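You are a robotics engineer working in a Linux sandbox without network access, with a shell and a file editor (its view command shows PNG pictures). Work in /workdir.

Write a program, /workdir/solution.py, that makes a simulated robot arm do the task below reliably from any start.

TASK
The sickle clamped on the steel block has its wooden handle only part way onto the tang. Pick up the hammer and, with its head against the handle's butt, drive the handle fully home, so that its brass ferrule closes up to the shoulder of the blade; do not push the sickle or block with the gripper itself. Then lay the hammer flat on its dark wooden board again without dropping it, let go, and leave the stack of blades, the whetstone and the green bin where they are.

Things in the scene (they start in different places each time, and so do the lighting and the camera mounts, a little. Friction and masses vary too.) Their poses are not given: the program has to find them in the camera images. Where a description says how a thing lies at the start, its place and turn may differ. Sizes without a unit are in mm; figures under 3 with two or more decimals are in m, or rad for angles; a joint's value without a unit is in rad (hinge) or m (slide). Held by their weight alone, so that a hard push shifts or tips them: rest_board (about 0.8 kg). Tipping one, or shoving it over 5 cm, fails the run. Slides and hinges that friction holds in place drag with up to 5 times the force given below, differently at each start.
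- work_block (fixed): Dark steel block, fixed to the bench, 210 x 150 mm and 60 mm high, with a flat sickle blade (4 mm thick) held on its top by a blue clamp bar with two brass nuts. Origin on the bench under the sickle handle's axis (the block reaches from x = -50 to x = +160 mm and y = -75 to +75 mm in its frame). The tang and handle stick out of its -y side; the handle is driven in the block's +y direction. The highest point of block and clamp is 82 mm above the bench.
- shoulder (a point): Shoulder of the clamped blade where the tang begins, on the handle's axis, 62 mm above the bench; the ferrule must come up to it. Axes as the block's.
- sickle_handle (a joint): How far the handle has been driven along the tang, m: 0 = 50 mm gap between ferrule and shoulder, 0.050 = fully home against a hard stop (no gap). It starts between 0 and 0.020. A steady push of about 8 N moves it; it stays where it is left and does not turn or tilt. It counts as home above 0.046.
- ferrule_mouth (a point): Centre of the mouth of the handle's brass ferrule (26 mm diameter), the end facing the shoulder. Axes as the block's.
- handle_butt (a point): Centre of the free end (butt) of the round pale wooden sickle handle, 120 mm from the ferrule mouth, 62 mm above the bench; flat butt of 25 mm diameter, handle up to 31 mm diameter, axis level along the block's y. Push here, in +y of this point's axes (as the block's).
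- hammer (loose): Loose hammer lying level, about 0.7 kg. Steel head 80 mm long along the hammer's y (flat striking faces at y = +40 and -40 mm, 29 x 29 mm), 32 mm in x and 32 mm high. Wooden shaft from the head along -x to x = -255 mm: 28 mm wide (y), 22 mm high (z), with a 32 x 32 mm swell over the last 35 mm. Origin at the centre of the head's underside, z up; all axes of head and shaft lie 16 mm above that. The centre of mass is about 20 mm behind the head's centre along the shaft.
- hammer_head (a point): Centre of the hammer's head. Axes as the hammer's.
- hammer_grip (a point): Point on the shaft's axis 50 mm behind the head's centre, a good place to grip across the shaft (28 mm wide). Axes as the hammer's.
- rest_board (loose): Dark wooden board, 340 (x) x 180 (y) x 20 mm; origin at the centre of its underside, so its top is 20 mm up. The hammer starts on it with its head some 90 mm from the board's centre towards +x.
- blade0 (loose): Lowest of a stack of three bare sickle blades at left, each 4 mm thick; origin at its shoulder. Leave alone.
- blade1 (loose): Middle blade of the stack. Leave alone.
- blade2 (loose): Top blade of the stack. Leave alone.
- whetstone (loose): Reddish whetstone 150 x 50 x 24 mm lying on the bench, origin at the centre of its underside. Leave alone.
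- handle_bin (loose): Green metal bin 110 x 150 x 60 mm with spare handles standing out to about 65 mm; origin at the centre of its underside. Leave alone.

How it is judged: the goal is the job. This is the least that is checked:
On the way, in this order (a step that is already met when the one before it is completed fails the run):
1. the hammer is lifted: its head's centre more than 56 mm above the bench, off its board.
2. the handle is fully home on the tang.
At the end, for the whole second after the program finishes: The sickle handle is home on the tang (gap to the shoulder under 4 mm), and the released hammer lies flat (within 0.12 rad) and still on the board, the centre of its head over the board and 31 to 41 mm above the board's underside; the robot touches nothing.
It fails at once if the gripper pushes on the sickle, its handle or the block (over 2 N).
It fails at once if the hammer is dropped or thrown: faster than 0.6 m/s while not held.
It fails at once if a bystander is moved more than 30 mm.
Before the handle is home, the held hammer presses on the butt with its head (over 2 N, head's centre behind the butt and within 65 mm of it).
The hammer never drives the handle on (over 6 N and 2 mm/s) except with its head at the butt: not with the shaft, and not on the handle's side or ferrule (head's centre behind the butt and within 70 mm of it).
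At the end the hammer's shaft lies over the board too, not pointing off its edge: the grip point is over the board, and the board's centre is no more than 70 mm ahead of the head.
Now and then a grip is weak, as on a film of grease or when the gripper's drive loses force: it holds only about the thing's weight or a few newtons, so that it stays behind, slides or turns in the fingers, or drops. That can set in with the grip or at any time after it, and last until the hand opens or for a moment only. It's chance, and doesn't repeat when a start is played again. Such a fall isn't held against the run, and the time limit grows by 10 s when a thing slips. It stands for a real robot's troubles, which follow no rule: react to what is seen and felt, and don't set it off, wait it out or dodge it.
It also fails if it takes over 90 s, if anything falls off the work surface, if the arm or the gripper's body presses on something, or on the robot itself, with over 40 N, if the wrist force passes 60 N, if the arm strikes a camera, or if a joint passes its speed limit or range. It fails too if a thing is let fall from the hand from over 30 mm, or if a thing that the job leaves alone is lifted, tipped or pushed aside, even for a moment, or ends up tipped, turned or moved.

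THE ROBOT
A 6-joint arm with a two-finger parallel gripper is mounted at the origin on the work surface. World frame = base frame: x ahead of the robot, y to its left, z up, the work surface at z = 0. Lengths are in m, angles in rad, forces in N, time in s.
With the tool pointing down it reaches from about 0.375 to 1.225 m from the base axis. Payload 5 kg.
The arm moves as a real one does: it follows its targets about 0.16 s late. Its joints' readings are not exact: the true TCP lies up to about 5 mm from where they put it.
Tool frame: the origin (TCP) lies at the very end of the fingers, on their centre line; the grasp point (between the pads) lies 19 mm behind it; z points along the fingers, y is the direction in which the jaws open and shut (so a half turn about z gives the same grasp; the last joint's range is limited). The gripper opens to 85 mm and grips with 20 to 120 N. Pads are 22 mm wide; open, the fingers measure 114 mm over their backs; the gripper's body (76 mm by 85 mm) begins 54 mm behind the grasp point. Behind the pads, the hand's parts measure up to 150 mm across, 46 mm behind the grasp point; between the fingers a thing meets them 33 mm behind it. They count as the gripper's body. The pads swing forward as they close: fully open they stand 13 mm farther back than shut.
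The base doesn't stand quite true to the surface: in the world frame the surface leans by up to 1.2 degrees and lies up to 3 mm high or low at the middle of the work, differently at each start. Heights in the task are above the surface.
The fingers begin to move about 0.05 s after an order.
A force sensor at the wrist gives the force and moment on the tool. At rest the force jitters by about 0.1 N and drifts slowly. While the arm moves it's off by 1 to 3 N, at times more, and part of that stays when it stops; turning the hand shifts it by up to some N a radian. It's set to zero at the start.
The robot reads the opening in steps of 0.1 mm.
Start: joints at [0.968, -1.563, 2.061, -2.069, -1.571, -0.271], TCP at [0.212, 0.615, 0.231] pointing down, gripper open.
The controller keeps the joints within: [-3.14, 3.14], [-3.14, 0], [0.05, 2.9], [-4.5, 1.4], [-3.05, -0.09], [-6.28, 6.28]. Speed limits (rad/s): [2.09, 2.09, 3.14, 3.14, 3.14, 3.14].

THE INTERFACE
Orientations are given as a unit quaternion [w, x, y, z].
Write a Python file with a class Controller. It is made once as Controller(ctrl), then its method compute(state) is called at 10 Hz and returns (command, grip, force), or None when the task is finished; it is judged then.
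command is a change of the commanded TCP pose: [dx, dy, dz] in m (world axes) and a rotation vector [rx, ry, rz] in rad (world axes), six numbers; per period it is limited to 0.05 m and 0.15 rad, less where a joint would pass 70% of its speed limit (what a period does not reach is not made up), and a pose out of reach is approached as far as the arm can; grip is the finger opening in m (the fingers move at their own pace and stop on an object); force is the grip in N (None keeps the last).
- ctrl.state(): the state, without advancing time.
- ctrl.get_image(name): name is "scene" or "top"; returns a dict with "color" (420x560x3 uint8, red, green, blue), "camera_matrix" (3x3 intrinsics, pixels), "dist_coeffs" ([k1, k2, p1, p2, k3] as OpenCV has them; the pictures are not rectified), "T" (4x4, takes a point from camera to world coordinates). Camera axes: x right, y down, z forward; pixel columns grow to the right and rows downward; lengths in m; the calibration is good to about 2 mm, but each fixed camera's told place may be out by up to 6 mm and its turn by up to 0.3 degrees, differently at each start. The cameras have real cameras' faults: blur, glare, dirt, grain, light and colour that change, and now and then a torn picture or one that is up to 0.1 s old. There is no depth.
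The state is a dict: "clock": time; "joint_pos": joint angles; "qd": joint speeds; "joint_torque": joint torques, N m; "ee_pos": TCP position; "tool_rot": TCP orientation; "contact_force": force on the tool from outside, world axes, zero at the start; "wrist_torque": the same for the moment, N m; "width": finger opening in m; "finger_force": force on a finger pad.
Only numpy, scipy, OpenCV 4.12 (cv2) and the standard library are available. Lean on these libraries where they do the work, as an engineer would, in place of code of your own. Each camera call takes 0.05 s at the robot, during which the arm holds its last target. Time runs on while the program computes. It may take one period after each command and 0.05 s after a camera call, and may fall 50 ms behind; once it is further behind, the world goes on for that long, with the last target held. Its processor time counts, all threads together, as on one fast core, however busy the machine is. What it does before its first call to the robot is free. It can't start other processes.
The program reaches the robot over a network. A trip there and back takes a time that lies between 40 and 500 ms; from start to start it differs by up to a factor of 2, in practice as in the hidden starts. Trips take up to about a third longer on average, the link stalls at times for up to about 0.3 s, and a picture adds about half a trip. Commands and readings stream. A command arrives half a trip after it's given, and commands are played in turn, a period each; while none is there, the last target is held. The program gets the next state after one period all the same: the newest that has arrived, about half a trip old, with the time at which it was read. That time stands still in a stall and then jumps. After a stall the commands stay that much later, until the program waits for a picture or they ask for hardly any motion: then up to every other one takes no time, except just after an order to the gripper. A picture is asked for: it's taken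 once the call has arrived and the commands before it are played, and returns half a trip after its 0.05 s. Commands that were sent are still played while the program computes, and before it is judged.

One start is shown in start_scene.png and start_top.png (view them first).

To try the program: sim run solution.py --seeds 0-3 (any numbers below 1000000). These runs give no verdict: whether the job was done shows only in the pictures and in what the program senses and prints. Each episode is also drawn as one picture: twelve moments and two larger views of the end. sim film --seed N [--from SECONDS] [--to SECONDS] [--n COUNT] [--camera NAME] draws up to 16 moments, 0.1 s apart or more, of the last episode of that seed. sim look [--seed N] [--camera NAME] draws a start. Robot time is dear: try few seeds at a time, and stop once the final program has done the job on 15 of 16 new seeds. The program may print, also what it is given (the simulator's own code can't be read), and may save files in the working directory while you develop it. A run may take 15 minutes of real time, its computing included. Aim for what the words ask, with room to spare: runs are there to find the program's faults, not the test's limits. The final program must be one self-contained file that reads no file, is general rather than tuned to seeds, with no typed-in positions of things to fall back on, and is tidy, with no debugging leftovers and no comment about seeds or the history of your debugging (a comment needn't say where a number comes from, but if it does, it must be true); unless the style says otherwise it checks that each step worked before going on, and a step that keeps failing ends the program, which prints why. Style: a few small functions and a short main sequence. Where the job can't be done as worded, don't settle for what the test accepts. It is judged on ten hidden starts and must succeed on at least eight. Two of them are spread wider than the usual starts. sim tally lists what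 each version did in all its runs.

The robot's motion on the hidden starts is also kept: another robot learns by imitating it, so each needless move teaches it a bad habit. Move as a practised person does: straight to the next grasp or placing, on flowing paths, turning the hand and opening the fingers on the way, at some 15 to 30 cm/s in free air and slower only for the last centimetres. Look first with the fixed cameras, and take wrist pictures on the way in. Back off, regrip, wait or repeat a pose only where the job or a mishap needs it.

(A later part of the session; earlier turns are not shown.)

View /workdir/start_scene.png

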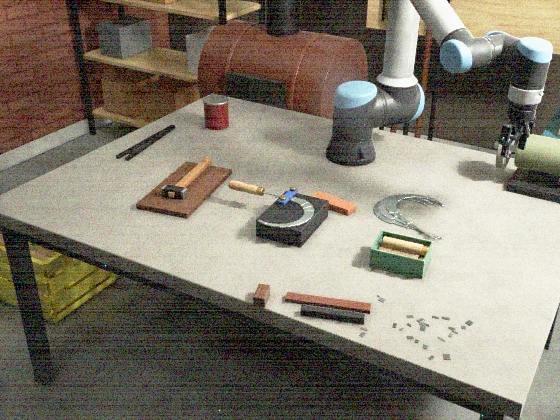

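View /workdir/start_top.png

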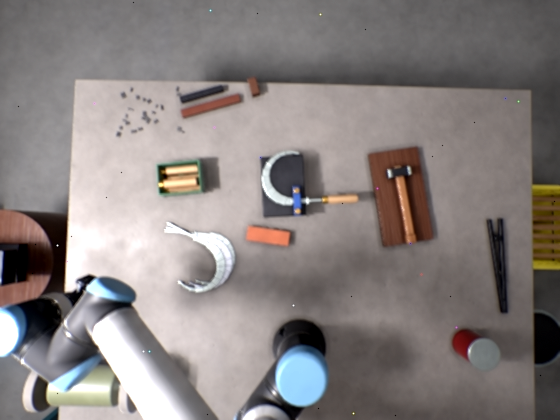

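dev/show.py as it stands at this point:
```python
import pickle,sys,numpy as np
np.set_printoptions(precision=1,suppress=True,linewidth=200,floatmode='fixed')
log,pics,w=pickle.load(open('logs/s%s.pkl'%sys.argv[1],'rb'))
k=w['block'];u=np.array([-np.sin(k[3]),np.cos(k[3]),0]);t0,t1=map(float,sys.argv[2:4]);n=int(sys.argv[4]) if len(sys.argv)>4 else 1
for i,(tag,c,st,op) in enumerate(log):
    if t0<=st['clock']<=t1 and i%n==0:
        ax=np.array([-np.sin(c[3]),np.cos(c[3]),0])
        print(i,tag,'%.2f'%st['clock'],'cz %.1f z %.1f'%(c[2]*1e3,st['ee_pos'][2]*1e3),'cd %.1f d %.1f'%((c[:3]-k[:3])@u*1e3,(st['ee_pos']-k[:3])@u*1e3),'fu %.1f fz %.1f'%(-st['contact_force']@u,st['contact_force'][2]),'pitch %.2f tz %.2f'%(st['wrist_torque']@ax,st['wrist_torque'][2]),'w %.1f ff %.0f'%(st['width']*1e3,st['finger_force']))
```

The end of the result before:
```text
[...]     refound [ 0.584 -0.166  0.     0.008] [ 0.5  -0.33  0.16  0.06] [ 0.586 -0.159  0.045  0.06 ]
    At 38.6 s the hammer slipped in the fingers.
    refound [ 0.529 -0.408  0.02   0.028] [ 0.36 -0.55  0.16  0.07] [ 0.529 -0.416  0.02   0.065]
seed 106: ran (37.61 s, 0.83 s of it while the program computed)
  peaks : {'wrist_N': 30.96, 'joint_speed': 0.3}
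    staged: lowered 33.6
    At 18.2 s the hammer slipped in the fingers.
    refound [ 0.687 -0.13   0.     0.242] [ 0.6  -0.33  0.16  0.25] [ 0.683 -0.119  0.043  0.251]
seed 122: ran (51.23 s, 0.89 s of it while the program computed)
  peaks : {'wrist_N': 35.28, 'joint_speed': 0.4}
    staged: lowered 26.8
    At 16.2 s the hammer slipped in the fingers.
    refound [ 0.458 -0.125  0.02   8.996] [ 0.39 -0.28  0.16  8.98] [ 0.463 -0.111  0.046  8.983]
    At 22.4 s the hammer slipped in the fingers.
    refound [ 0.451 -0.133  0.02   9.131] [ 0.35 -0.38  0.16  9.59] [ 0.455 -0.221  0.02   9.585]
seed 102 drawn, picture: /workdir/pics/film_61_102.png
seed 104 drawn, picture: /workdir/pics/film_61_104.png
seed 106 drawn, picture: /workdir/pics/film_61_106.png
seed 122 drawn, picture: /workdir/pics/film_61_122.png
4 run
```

```bash
cd /workdir; python3 dev/show.py 104 6.9 8.6; echo; python3 dev/show.py 104 37.6 52 2; echo;  python3 dev/show.py 122 20.8 23.5; python3 dev/show.py 122 23.5 52 4
```

View /workdir/pics/film_61_122.png

```text
55 pick_up/wait 6.98 cz 31.0 z 34.8 cd -524.0 d -524.0 fu 0.1 fz 0.3 pitch 0.00 tz -0.00 w 72.1 ff 0
56 pick_up/wait 7.08 cz 31.0 z 32.8 cd -524.0 d -524.0 fu 0.2 fz 0.3 pitch -0.01 tz -0.01 w 72.1 ff 0
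57 pick_up/wait 7.18 cz 31.0 z 31.6 cd -524.0 d -524.0 fu 0.1 fz -0.2 pitch -0.00 tz -0.01 w 62.7 ff 0
58 pick_up/wait 7.28 cz 31.0 z 31.2 cd -524.0 d -524.0 fu 9.7 fz 5.9 pitch 0.32 tz -0.06 w 47.9 ff 4
59 pick_up/wait 7.38 cz 31.0 z 31.3 cd -524.0 d -524.4 fu 2.6 fz 1.7 pitch 0.04 tz -0.03 w 32.5 ff 1
60 pick_up/wait 7.48 cz 31.0 z 31.9 cd -524.0 d -524.9 fu 0.2 fz 13.9 pitch 0.60 tz -0.03 w 24.3 ff 116
61 drive_home/holding 7.58 cz 36.0 z 31.9 cd -523.7 d -524.9 fu 0.2 fz 13.5 pitch 0.55 tz -0.05 w 24.3 ff 116
62 drive_home/holding 7.68 cz 45.6 z 31.8 cd -521.1 d -524.8 fu 1.3 fz 10.1 pitch 0.09 tz -0.26 w 24.3 ff 119
63 recover/move 7.78 cz 45.6 z 31.7 cd -521.1 d -524.7 fu 1.6 fz 5.7 pitch -0.26 tz -0.15 w 25.5 ff 79
64 recover/wait 7.88 cz 45.6 z 31.6 cd -521.1 d -524.7 fu 1.9 fz 6.2 pitch -0.05 tz -0.22 w 25.6 ff 76
65 recover/wait 7.98 cz 45.6 z 32.1 cd -521.1 d -524.0 fu 0.6 fz -4.1 pitch -0.01 tz -0.01 w 25.6 ff 74
66 recover/wait 8.08 cz 45.6 z 35.8 cd -521.1 d -523.0 fu 1.4 fz -4.1 pitch 0.03 tz -0.04 w 25.6 ff 61
67 recover/wait 8.18 cz 45.6 z 41.5 cd -521.1 d -521.9 fu -4.2 fz -0.9 pitch -0.15 tz 0.00 w 22.4 ff 0
68 recover/wait 8.28 cz 45.6 z 44.3 cd -521.1 d -521.5 fu -0.2 fz 0.5 pitch -0.02 tz 0.01 w 6.4 ff 0
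69 recover/wait 8.38 cz 45.6 z 45.2 cd -521.1 d -521.3 fu 0.2 fz -0.1 pitch -0.01 tz -0.00 w 0.0 ff 0
70 recover/let_go/wait 8.48 cz 45.6 z 45.5 cd -521.1 d -521.2 fu 0.3 fz -0.2 pitch 0.00 tz 0.01 w 0.0 ff 0
71 recover/let_go/wait 8.58 cz 45.6 z 45.6 cd -521.1 d -521.1 fu 0.3 fz -0.0 pitch 0.00 tz -0.01 w 0.0 ff 0

256 drive_home/holding 37.70 cz 57.3 z 57.2 cd -248.3 d -251.2 fu 12.4 fz -7.3 pitch 0.86 tz -0.49 w 24.6 ff 118
258 drive_home/holding 37.90 cz 57.3 z 57.3 cd -247.5 d -250.4 fu 12.3 fz -6.6 pitch 0.86 tz -0.50 w 24.6 ff 118
260 drive_home/holding 38.10 cz 57.3 z 57.3 cd -246.9 d -249.8 fu 17.2 fz -6.8 pitch 1.48 tz -0.63 w 24.6 ff 119
262 lay_down/holding 38.30 cz 63.1 z 57.4 cd -260.6 d -249.4 fu 23.5 fz -7.0 pitch 2.23 tz -0.85 w 24.6 ff 119
264 lay_down/holding 38.50 cz 70.8 z 58.0 cd -294.2 d -249.0 fu 20.0 fz -1.4 pitch 0.39 tz -0.81 w 25.2 ff 88
266 recover/move 38.70 cz 70.8 z 59.2 cd -301.0 d -251.7 fu -1.8 fz -6.6 pitch 0.23 tz 0.01 w 23.9 ff 118
268 recover/move 38.90 cz 70.8 z 65.5 cd -304.2 d -272.2 fu -1.2 fz -7.1 pitch 0.12 tz 0.02 w 23.9 ff 118
270 recover/wait 39.10 cz 70.8 z 69.8 cd -304.2 d -294.2 fu -0.3 fz -6.6 pitch 0.20 tz -0.02 w 23.9 ff 118
272 recover/wait 39.30 cz 70.8 z 70.3 cd -304.2 d -301.4 fu -0.2 fz -6.6 pitch 0.19 tz -0.00 w 23.9 ff 118
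274 recover/wait 39.50 cz 70.8 z 70.3 cd -304.2 d -303.6 fu 0.0 fz -6.2 pitch 0.16 tz -0.01 w 23.9 ff 118
276 recover/move 39.70 cz 80.6 z 70.3 cd -314.0 d -303.8 fu -0.4 fz -6.2 pitch 0.17 tz -0.00 w 23.9 ff 118
278 recover/move 39.90 cz 87.2 z 70.3 cd -341.9 d -303.9 fu -0.2 fz -6.3 pitch 0.17 tz 0.00 w 23.9 ff 118
280 recover/move 40.09 cz 90.1 z 73.9 cd -370.5 d -306.2 fu -0.5 fz -6.4 pitch 0.12 tz 0.02 w 23.9 ff 118
282 recover/move 40.29 cz 91.5 z 82.2 cd -399.2 d -323.4 fu -0.5 fz -6.2 pitch 0.14 tz 0.00 w 23.9 ff 118
284 recover/move 40.50 cz 92.1 z 87.6 cd -427.9 d -351.5 fu 0.5 fz -6.6 pitch 0.15 tz -0.00 w 23.9 ff 118
286 recover/move 40.70 cz 92.2 z 90.0 cd -456.5 d -379.9 fu -0.4 fz -6.4 pitch 0.16 tz -0.02 w 23.9 ff 118
288 recover/move 40.90 cz 91.8 z 91.2 cd -485.2 d -408.5 fu 0.1 fz -6.7 pitch 0.17 tz -0.01 w 23.9 ff 118
290 recover/move 41.10 cz 91.4 z 91.7 cd -504.8 d -437.2 fu 0.3 fz -6.7 pitch 0.17 tz 0.02 w 23.9 ff 118
292 recover/move 41.30 cz 91.2 z 91.6 cd -514.3 d -465.9 fu -0.1 fz -6.4 pitch 0.18 tz -0.02 w 23.9 ff 118
294 recover/move 41.49 cz 91.0 z 91.2 cd -519.0 d -490.6 fu 1.0 fz -6.0 pitch 0.21 tz -0.00 w 23.9 ff 118
296 recover/move 41.69 cz 87.0 z 90.9 cd -520.3 d -506.7 fu 0.5 fz -6.5 pitch 0.20 tz 0.00 w 23.9 ff 118
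298 recover/move 41.90 cz 79.0 z 90.6 cd -520.3 d -515.2 fu 0.1 fz -6.2 pitch 0.18 tz 0.01 w 23.9 ff 118
300 recover/move 42.10 cz 71.0 z 89.8 cd -520.3 d -519.1 fu 0.0 fz -5.6 pitch 0.18 tz 0.01 w 23.9 ff 118
302 recover/move 42.30 cz 63.0 z 83.6 cd -520.3 d -519.8 fu -0.5 fz -6.1 pitch 0.19 tz 0.00 w 23.9 ff 118
304 recover/move 42.50 cz 55.0 z 75.8 cd -520.3 d -519.9 fu 0.2 fz -6.2 pitch 0.18 tz -0.00 w 23.9 ff 118
306 recover/move 42.70 cz 49.2 z 67.8 cd -520.3 d -519.9 fu 0.1 fz -6.0 pitch 0.18 tz -0.01 w 23.9 ff 118
308 recover/move 42.89 cz 47.0 z 60.1 cd -520.3 d -519.9 fu -0.2 fz -6.2 pitch 0.18 tz 0.00 w 23.9 ff 118
310 recover/lower 43.10 cz 47.0 z 52.5 cd -520.3 d -519.9 fu 0.1 fz -6.5 pitch 0.18 tz -0.01 w 23.9 ff 118
312 recover/lower 43.30 cz 46.6 z 48.0 cd -520.3 d -519.8 fu -0.0 fz -6.3 pitch 0.17 tz 0.00 w 23.9 ff 118
314 recover/lower 43.50 cz 45.6 z 46.7 cd -520.3 d -519.9 fu -0.1 fz -6.6 pitch 0.18 tz -0.01 w 23.9 ff 118
316 recover/lower 43.70 cz 44.8 z 46.5 cd -520.3 d -519.9 fu 0.2 fz -6.4 pitch 0.16 tz -0.01 w 23.9 ff 118
318 recover/lower 43.90 cz 44.1 z 45.7 cd -520.3 d -519.9 fu 0.1 fz -6.2 pitch 0.18 tz -0.01 w 23.9 ff 118
320 recover/lower 44.10 cz 43.3 z 44.8 cd -520.3 d -519.9 fu -0.2 fz -6.5 pitch 0.16 tz -0.01 w 23.9 ff 118
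322 recover/lower 44.30 cz 42.5 z 44.1 cd -520.3 d -519.9 fu 0.1 fz -6.2 pitch 0.17 tz 0.01 w 23.9 ff 118
324 recover/lower 44.50 cz 41.7 z 43.3 cd -520.3 d -519.9 fu -0.2 fz -6.3 pitch 0.18 tz -0.01 w 23.9 ff 118
326 recover/lower 44.70 cz 40.9 z 42.5 cd -520.3 d -519.9 fu 0.0 fz -6.5 pitch 0.17 tz 0.01 w 23.9 ff 118
328 recover/lower 44.90 cz 40.2 z 41.8 cd -520.3 d -519.9 fu -0.1 fz -6.6 pitch 0.17 tz -0.01 w 23.9 ff 118
330 recover/lower 45.10 cz 39.4 z 41.0 cd -520.3 d -519.9 fu -0.3 fz -6.2 pitch 0.18 tz 0.01 w 23.9 ff 118
332 recover/lower 45.30 cz 38.6 z 40.2 cd -520.3 d -519.9 fu -0.2 fz -6.3 pitch 0.17 tz 0.00 w 23.9 ff 118
334 recover/lower 45.49 cz 37.8 z 39.5 cd -520.3 d -519.9 fu -0.0 fz -6.5 pitch 0.17 tz 0.01 w 23.9 ff 118
336 recover/lower 45.70 cz 37.1 z 38.7 cd -520.3 d -519.9 fu -0.2 fz -6.0 pitch 0.18 tz -0.01 w 23.9 ff 118
338 recover/lower 45.90 cz 36.3 z 37.9 cd -520.3 d -519.9 fu -0.0 fz -5.9 pitch 0.16 tz 0.01 w 23.9 ff 118
340 recover/lower 46.10 cz 35.5 z 37.1 cd -520.3 d -519.9 fu -0.2 fz -6.0 pitch 0.17 tz -0.00 w 23.9 ff 118
342 recover/lower 46.30 cz 34.7 z 36.4 cd -520.3 d -519.9 fu 0.4 fz -5.7 pitch 0.18 tz -0.03 w 23.9 ff 118
344 recover/lower 46.50 cz 34.0 z 35.7 cd -520.3 d -520.0 fu 0.0 fz -4.2 pitch 0.18 tz 0.00 w 23.9 ff 118
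346 recover/lower 46.70 cz 33.3 z 35.0 cd -520.3 d -520.1 fu -0.2 fz -2.3 pitch 0.19 tz 0.00 w 23.9 ff 119
348 recover/lower 46.90 cz 32.7 z 34.6 cd -520.3 d -520.4 fu -2.3 fz 5.6 pitch 0.32 tz 0.03 w 23.9 ff 120
350 recover/let_go/wait 47.09 cz 32.5 z 34.3 cd -520.3 d -520.7 fu -3.9 fz 13.6 pitch 0.55 tz 0.02 w 23.9 ff 121
352 recover/let_go/wait 47.30 cz 32.5 z 34.1 cd -520.3 d -521.1 fu -5.5 fz 22.0 pitch 0.85 tz -0.00 w 23.9 ff 122
354 recover/move 47.50 cz 37.5 z 33.2 cd -520.4 d -520.8 fu 0.5 fz 0.1 pitch 0.02 tz -0.00 w 33.5 ff 0
356 recover/move 47.70 cz 62.3 z 32.5 cd -522.0 d -520.3 fu 0.2 fz 0.3 pitch -0.00 tz -0.00 w 63.1 ff 0
358 recover/move 47.90 cz 103.4 z 33.4 cd -532.2 d -520.3 fu -0.2 fz -0.3 pitch 0.00 tz -0.00 w 71.9 ff 0
360 recover/move 48.10 cz 138.8 z 46.2 cd -555.4 d -520.8 fu 0.3 fz -0.8 pitch -0.02 tz 0.00 w 71.9 ff 0
362 recover/move 48.30 cz 158.2 z 76.8 cd -584.4 d -525.5 fu 0.6 fz 0.1 pitch -0.07 tz -0.00 w 71.9 ff 0
364 recover/move 48.50 cz 167.3 z 116.0 cd -615.2 d -541.2 fu -0.4 fz 1.0 pitch -0.08 tz -0.00 w 71.9 ff 0
366 recover/move 48.70 cz 169.7 z 145.0 cd -637.0 d -566.4 fu 0.0 fz 0.3 pitch -0.02 tz 0.00 w 71.9 ff 0
368 recover/move 48.89 cz 170.0 z 160.5 cd -647.7 d -594.4 fu -0.7 fz -0.6 pitch -0.01 tz 0.01 w 71.9 ff 0
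370 recover/wait 49.10 cz 170.0 z 167.9 cd -648.4 d -623.2 fu 0.1 fz -0.3 pitch 0.07 tz -0.02 w 71.9 ff 0
372  49.30 cz 170.0 z 169.7 cd -648.4 d -640.4 fu 0.3 fz 0.3 pitch 0.06 tz -0.00 w 71.9 ff 0

123 pick_up/move 20.80 cz 47.7 z 135.1 cd -265.4 d -303.7 fu -0.9 fz -0.0 pitch -0.02 tz 0.01 w 71.9 ff 0
124 pick_up/move 20.90 cz 42.0 z 120.1 cd -265.4 d -283.1 fu -0.1 fz 0.8 pitch -0.02 tz -0.01 w 71.9 ff 0
125 pick_up/move 21.01 cz 37.9 z 98.9 cd -265.4 d -271.4 fu 1.3 fz -0.6 pitch -0.02 tz 0.00 w 71.9 ff 0
126 pick_up/move 21.11 cz 35.1 z 80.2 cd -265.4 d -267.4 fu 0.2 fz 0.5 pitch 0.01 tz -0.00 w 71.9 ff 0
127 pick_up/move 21.21 cz 33.1 z 65.5 cd -265.4 d -266.1 fu -0.1 fz -0.7 pitch -0.02 tz -0.01 w 71.9 ff 0
128 pick_up/move 21.31 cz 31.8 z 54.8 cd -265.4 d -265.6 fu 0.3 fz -0.6 pitch 0.01 tz -0.00 w 71.9 ff 0
129 pick_up/wait 21.40 cz 31.8 z 47.7 cd -265.4 d -265.5 fu -0.1 fz -0.5 pitch -0.02 tz -0.01 w 71.9 ff 0
130 pick_up/wait 21.50 cz 31.8 z 42.1 cd -265.4 d -265.4 fu 0.6 fz -0.3 pitch 0.00 tz 0.00 w 71.9 ff 0
131 pick_up/wait 21.60 cz 31.8 z 38.1 cd -265.4 d -265.4 fu -0.4 fz -0.1 pitch -0.01 tz 0.00 w 71.9 ff 0
132 pick_up/wait 21.71 cz 31.8 z 35.0 cd -265.4 d -265.4 fu 0.3 fz 0.0 pitch -0.02 tz -0.00 w 71.9 ff 0
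133 pick_up/wait 21.81 cz 31.8 z 33.1 cd -265.4 d -265.4 fu -0.3 fz -0.3 pitch 0.00 tz -0.00 w 68.5 ff 0
134 pick_up/wait 21.90 cz 31.8 z 32.3 cd -265.4 d -265.4 fu 0.1 fz -0.0 pitch 0.00 tz 0.01 w 55.3 ff 0
135 pick_up/wait 22.01 cz 31.8 z 31.9 cd -265.4 d -265.4 fu 0.1 fz -0.1 pitch -0.02 tz -0.00 w 38.9 ff 0
136 pick_up/wait 22.11 cz 31.8 z 32.2 cd -265.4 d -265.5 fu -1.9 fz 28.1 pitch 1.84 tz -0.13 w 25.3 ff 116
137 drive_home/holding 22.21 cz 35.1 z 32.4 cd -269.2 d -265.5 fu -0.7 fz 13.7 pitch 0.82 tz -0.06 w 25.2 ff 117
138 drive_home/holding 22.31 cz 41.7 z 32.3 cd -276.7 d -265.5 fu -1.3 fz 9.4 pitch 0.14 tz -0.19 w 25.1 ff 118
139 recover/move 22.41 cz 41.7 z 32.2 cd -276.7 d -265.5 fu -0.8 fz 4.3 pitch -0.49 tz -0.04 w 26.6 ff 59
140 recover/wait 22.51 cz 41.7 z 32.1 cd -276.7 d -265.5 fu -0.9 fz 4.6 pitch -0.27 tz -0.04 w 26.8 ff 54
141 recover/wait 22.61 cz 41.7 z 32.2 cd -276.7 d -265.7 fu -1.2 fz -2.2 pitch -0.27 tz -0.03 w 26.8 ff 53
142 recover/wait 22.70 cz 41.7 z 33.4 cd -276.7 d -267.3 fu -1.7 fz -3.9 pitch -0.01 tz -0.02 w 26.8 ff 51
143 recover/wait 22.80 cz 41.7 z 37.2 cd -276.7 d -271.7 fu -0.5 fz -3.0 pitch 0.01 tz -0.01 w 26.8 ff 45
144 recover/wait 22.91 cz 41.7 z 40.1 cd -276.7 d -275.0 fu -1.1 fz -2.7 pitch -0.01 tz -0.02 w 26.8 ff 39
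145 recover/wait 23.00 cz 41.7 z 41.1 cd -276.7 d -276.0 fu -1.1 fz -3.2 pitch -0.03 tz -0.01 w 26.1 ff 53
146 recover/move 23.10 cz 45.8 z 41.4 cd -279.6 d -276.4 fu -1.2 fz -2.8 pitch -0.03 tz -0.00 w 26.1 ff 53
147 recover/move 23.21 cz 53.7 z 41.5 cd -285.5 d -276.6 fu -0.4 fz -3.8 pitch -0.10 tz -0.02 w 26.1 ff 53
148 recover/move 23.31 cz 64.9 z 41.5 cd -294.0 d -276.6 fu -0.7 fz -3.3 pitch -0.09 tz -0.02 w 26.1 ff 53
149 recover/move 23.41 cz 74.2 z 41.5 cd -301.5 d -276.6 fu -0.9 fz -3.7 pitch -0.11 tz -0.02 w 26.1 ff 53
152 recover/move 23.71 cz 89.3 z 49.2 cd -316.4 d -282.4 fu -2.4 fz -0.3 pitch 0.03 tz -0.01 w 21.8 ff 0
156 recover/move 24.11 cz 92.8 z 81.6 cd -324.0 d -308.5 fu -0.1 fz -0.7 pitch 0.00 tz -0.00 w 0.0 ff 0
160 recover/move 24.51 cz 92.4 z 92.2 cd -325.2 d -321.7 fu -1.0 fz -0.0 pitch -0.01 tz 0.01 w 0.0 ff 0
164 recover/move 24.91 cz 84.3 z 92.5 cd -325.3 d -324.8 fu 0.0 fz 0.0 pitch 0.00 tz -0.01 w 0.0 ff 0
168 recover/move 25.30 cz 68.3 z 90.4 cd -325.3 d -325.3 fu -0.4 fz 0.7 pitch -0.00 tz -0.00 w 0.0 ff 0
172 recover/move 25.71 cz 52.9 z 75.2 cd -325.3 d -325.3 fu 0.1 fz 0.1 pitch 0.00 tz 0.02 w 0.0 ff 0
176 recover/lower 26.10 cz 48.3 z 59.6 cd -325.3 d -325.3 fu 0.0 fz 0.1 pitch 0.00 tz -0.00 w 0.0 ff 0
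180 recover/lower 26.50 cz 47.7 z 49.2 cd -325.3 d -325.3 fu -0.3 fz -0.3 pitch -0.00 tz -0.01 w 0.0 ff 0
184 recover/lower 26.90 cz 46.3 z 48.2 cd -325.3 d -325.3 fu 0.2 fz -0.3 pitch -0.00 tz -0.00 w 0.0 ff 0
188 recover/lower 27.31 cz 45.1 z 46.8 cd -325.3 d -325.3 fu 0.0 fz 0.3 pitch -0.02 tz -0.01 w 0.0 ff 0
192 recover/lower 27.70 cz 43.9 z 45.7 cd -325.3 d -325.3 fu -0.4 fz 0.1 pitch -0.01 tz -0.01 w 0.0 ff 0
196 recover/lower 28.11 cz 42.6 z 44.4 cd -325.3 d -325.3 fu 0.4 fz 0.1 pitch -0.01 tz -0.01 w 0.0 ff 0
200 recover/lower 28.51 cz 41.4 z 43.2 cd -325.3 d -325.3 fu -0.5 fz 0.0 pitch -0.02 tz 0.00 w 0.0 ff 0
204 recover/lower 28.91 cz 40.1 z 41.9 cd -325.3 d -325.3 fu -0.0 fz 0.3 pitch -0.01 tz 0.01 w 0.0 ff 0
208 recover/lower 29.31 cz 38.9 z 40.7 cd -325.3 d -325.3 fu -0.2 fz 0.1 pitch -0.00 tz -0.00 w 0.0 ff 0
212 recover/lower 29.71 cz 37.7 z 39.4 cd -325.3 d -325.3 fu -0.5 fz 0.4 pitch 0.00 tz 0.01 w 0.0 ff 0
216 recover/lower 30.11 cz 36.4 z 38.2 cd -325.3 d -325.3 fu -0.5 fz 0.5 pitch -0.02 tz 0.01 w 0.0 ff 0
220 recover/lower 30.50 cz 35.2 z 37.0 cd -325.3 d -325.3 fu -0.1 fz 0.3 pitch -0.01 tz 0.00 w 0.0 ff 0
224 recover/lower 30.90 cz 34.0 z 35.8 cd -325.3 d -325.3 fu 0.2 fz 0.2 pitch -0.01 tz 0.00 w 0.0 ff 0
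228 recover/lower 31.31 cz 32.7 z 34.5 cd -325.3 d -325.3 fu 0.0 fz -0.3 pitch -0.02 tz -0.00 w 0.0 ff 0
232 recover/let_go/wait 31.70 cz 31.8 z 33.3 cd -325.3 d -325.3 fu -0.0 fz 0.4 pitch 0.00 tz 0.01 w 0.0 ff 0
236 recover/let_go/wait 32.11 cz 31.8 z 32.0 cd -325.3 d -325.3 fu 0.2 fz 0.3 pitch 0.02 tz 0.01 w 3.6 ff 0
240 recover/move 32.51 cz 61.6 z 31.8 cd -327.8 d -325.3 fu 1.1 fz -0.1 pitch 0.04 tz -0.01 w 62.8 ff 1
244 recover/move 32.91 cz 141.1 z 41.4 cd -380.9 d -325.7 fu -0.0 fz -0.0 pitch -0.02 tz -0.00 w 71.9 ff 0
248 recover/move 33.30 cz 168.7 z 107.1 cd -478.8 d -349.1 fu -0.1 fz 1.5 pitch -0.08 tz 0.01 w 71.9 ff 0
252 recover/move 33.71 cz 170.0 z 161.0 cd -514.2 d -437.8 fu 0.3 fz 0.2 pitch -0.00 tz 0.00 w 71.9 ff 0
256 pick_up/move 34.71 cz 168.4 z 170.0 cd -500.2 d -514.2 fu 0.1 fz 0.2 pitch -0.02 tz -0.01 w 71.9 ff 0
260 pick_up/move 35.10 cz 157.2 z 169.7 cd -419.4 d -511.4 fu 0.9 fz 0.3 pitch 0.02 tz 0.01 w 71.9 ff 0
264 pick_up/move 35.51 cz 135.8 z 162.8 cd -320.3 d -457.7 fu 0.3 fz 0.1 pitch -0.00 tz -0.01 w 71.9 ff 0
268 pick_up/move 35.90 cz 70.9 z 146.4 cd -269.4 d -363.0 fu -0.1 fz 0.9 pitch -0.00 tz 0.00 w 71.9 ff 0
272 pick_up/move 36.31 cz 38.7 z 102.3 cd -269.4 d -277.8 fu -1.9 fz 1.3 pitch -0.02 tz 0.00 w 71.9 ff 0
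276 pick_up/move 36.71 cz 31.8 z 48.3 cd -269.4 d -269.5 fu -0.3 fz 0.2 pitch -0.02 tz 0.01 w 71.9 ff 0
280 pick_up/wait 37.11 cz 31.8 z 33.3 cd -269.4 d -269.4 fu 0.1 fz -0.1 pitch -0.00 tz -0.01 w 71.9 ff 0
284 pick_up/wait 37.50 cz 31.8 z 32.2 cd -269.4 d -269.5 fu -1.3 fz 27.5 pitch 1.75 tz -0.14 w 25.3 ff 116
288 drive_home/holding 37.91 cz 66.4 z 32.3 cd -304.8 d -269.5 fu -0.2 fz 12.4 pitch 0.62 tz -0.05 w 25.2 ff 117
292 drive_home/holding 38.30 cz 58.9 z 45.9 cd -303.1 d -283.0 fu -0.5 fz -8.0 pitch -0.10 tz 0.00 w 25.1 ff 118
296 drive_home/holding 38.70 cz 57.9 z 62.5 cd -291.6 d -312.8 fu 0.5 fz -6.3 pitch -0.11 tz -0.01 w 25.1 ff 118
300 drive_home/holding 39.11 cz 57.9 z 57.6 cd -279.6 d -296.5 fu -0.5 fz -6.2 pitch -0.11 tz 0.01 w 25.1 ff 118
304 drive_home/holding 39.51 cz 57.9 z 57.5 cd -267.6 d -284.7 fu 0.5 fz -6.5 pitch -0.11 tz -0.00 w 25.1 ff 118
308 drive_home/holding 39.91 cz 57.9 z 57.5 cd -255.6 d -272.7 fu 0.7 fz -6.7 pitch -0.11 tz -0.01 w 25.1 ff 118
312 drive_home/holding 40.31 cz 57.9 z 57.5 cd -249.7 d -260.7 fu 0.3 fz -6.4 pitch -0.11 tz 0.01 w 25.1 ff 118
316 drive_home/holding 40.71 cz 57.9 z 57.6 cd -248.3 d -252.1 fu 12.2 fz -7.3 pitch -0.21 tz 0.52 w 25.1 ff 119
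320 drive_home/holding 41.10 cz 57.9 z 57.6 cd -246.6 d -249.3 fu 12.0 fz -7.3 pitch -0.15 tz 0.52 w 25.1 ff 119
324 drive_home/holding 41.51 cz 57.9 z 57.6 cd -245.0 d -247.9 fu 12.1 fz -7.2 pitch -0.17 tz 0.53 w 25.1 ff 119
328 drive_home/holding 41.91 cz 57.9 z 57.6 cd -243.4 d -246.3 fu 12.3 fz -7.6 pitch -0.17 tz 0.51 w 25.1 ff 119
332 drive_home/holding 42.31 cz 57.9 z 57.6 cd -241.8 d -244.7 fu 12.4 fz -7.6 pitch -0.17 tz 0.50 w 25.1 ff 119
336 drive_home/holding 42.71 cz 57.9 z 57.6 cd -240.2 d -243.1 fu 12.0 fz -7.9 pitch -0.22 tz 0.51 w 25.1 ff 119
340 lay_down/holding 43.11 cz 69.0 z 57.7 cd -266.5 d -242.2 fu 28.7 fz -8.7 pitch -0.13 tz 1.06 w 25.1 ff 119
344 lay_down/holding 43.51 cz 75.6 z 61.3 cd -313.2 d -248.7 fu -1.0 fz -7.0 pitch -0.15 tz 0.00 w 25.1 ff 120
348 lay_down/holding 43.91 cz 54.6 z 75.8 cd -324.7 d -296.5 fu 0.2 fz -6.1 pitch -0.02 tz -0.01 w 25.1 ff 120
352 lay_down/holding 44.31 cz 44.3 z 63.5 cd -325.3 d -321.5 fu 0.3 fz -6.0 pitch -0.10 tz 0.01 w 25.1 ff 120
356 lay_down/holding 44.70 cz 44.3 z 47.4 cd -325.3 d -325.0 fu -0.2 fz -6.6 pitch -0.09 tz -0.00 w 25.1 ff 120
360 lay_down/holding 45.10 cz 42.4 z 44.0 cd -325.3 d -325.1 fu 0.1 fz -6.4 pitch -0.10 tz 0.00 w 25.1 ff 120
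364 lay_down/holding 45.51 cz 41.2 z 42.8 cd -325.3 d -325.1 fu 0.5 fz -6.6 pitch -0.11 tz -0.01 w 25.1 ff 120
368 lay_down/holding 45.91 cz 39.7 z 41.4 cd -325.3 d -325.1 fu 0.3 fz -6.3 pitch -0.09 tz -0.01 w 25.1 ff 120
372 lay_down/holding 46.30 cz 38.3 z 40.0 cd -325.3 d -325.1 fu 0.3 fz -6.3 pitch -0.10 tz 0.00 w 25.1 ff 120
376 lay_down/holding 46.70 cz 36.9 z 38.6 cd -325.3 d -325.1 fu -0.2 fz -6.1 pitch -0.10 tz -0.01 w 25.1 ff 120
380 lay_down/holding 47.11 cz 35.4 z 37.1 cd -325.3 d -325.1 fu 0.1 fz -6.5 pitch -0.10 tz -0.00 w 25.1 ff 120
384 lay_down/holding 47.51 cz 34.0 z 35.7 cd -325.3 d -325.1 fu 0.4 fz -6.5 pitch -0.09 tz -0.01 w 25.1 ff 120
388 lay_down/holding 47.90 cz 32.7 z 34.3 cd -325.3 d -325.1 fu 0.2 fz -6.5 pitch -0.10 tz -0.01 w 25.1 ff 120
392 lay_down/holding 48.31 cz 31.4 z 33.1 cd -325.3 d -325.2 fu -0.6 fz -5.3 pitch -0.08 tz -0.00 w 25.1 ff 120
396 lay_down/let_go/wait 48.70 cz 31.4 z 32.7 cd -325.3 d -325.5 fu -1.1 fz 25.0 pitch 1.57 tz -0.03 w 25.1 ff 124
400 lay_down/move 49.11 cz 61.4 z 31.4 cd -325.3 d -325.3 fu -0.3 fz 0.2 pitch 0.00 tz -0.00 w 71.4 ff 0
404 lay_down/move 49.51 cz 101.4 z 41.0 cd -325.3 d -325.3 fu 0.1 fz -0.4 pitch -0.01 tz 0.00 w 71.9 ff 0
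```

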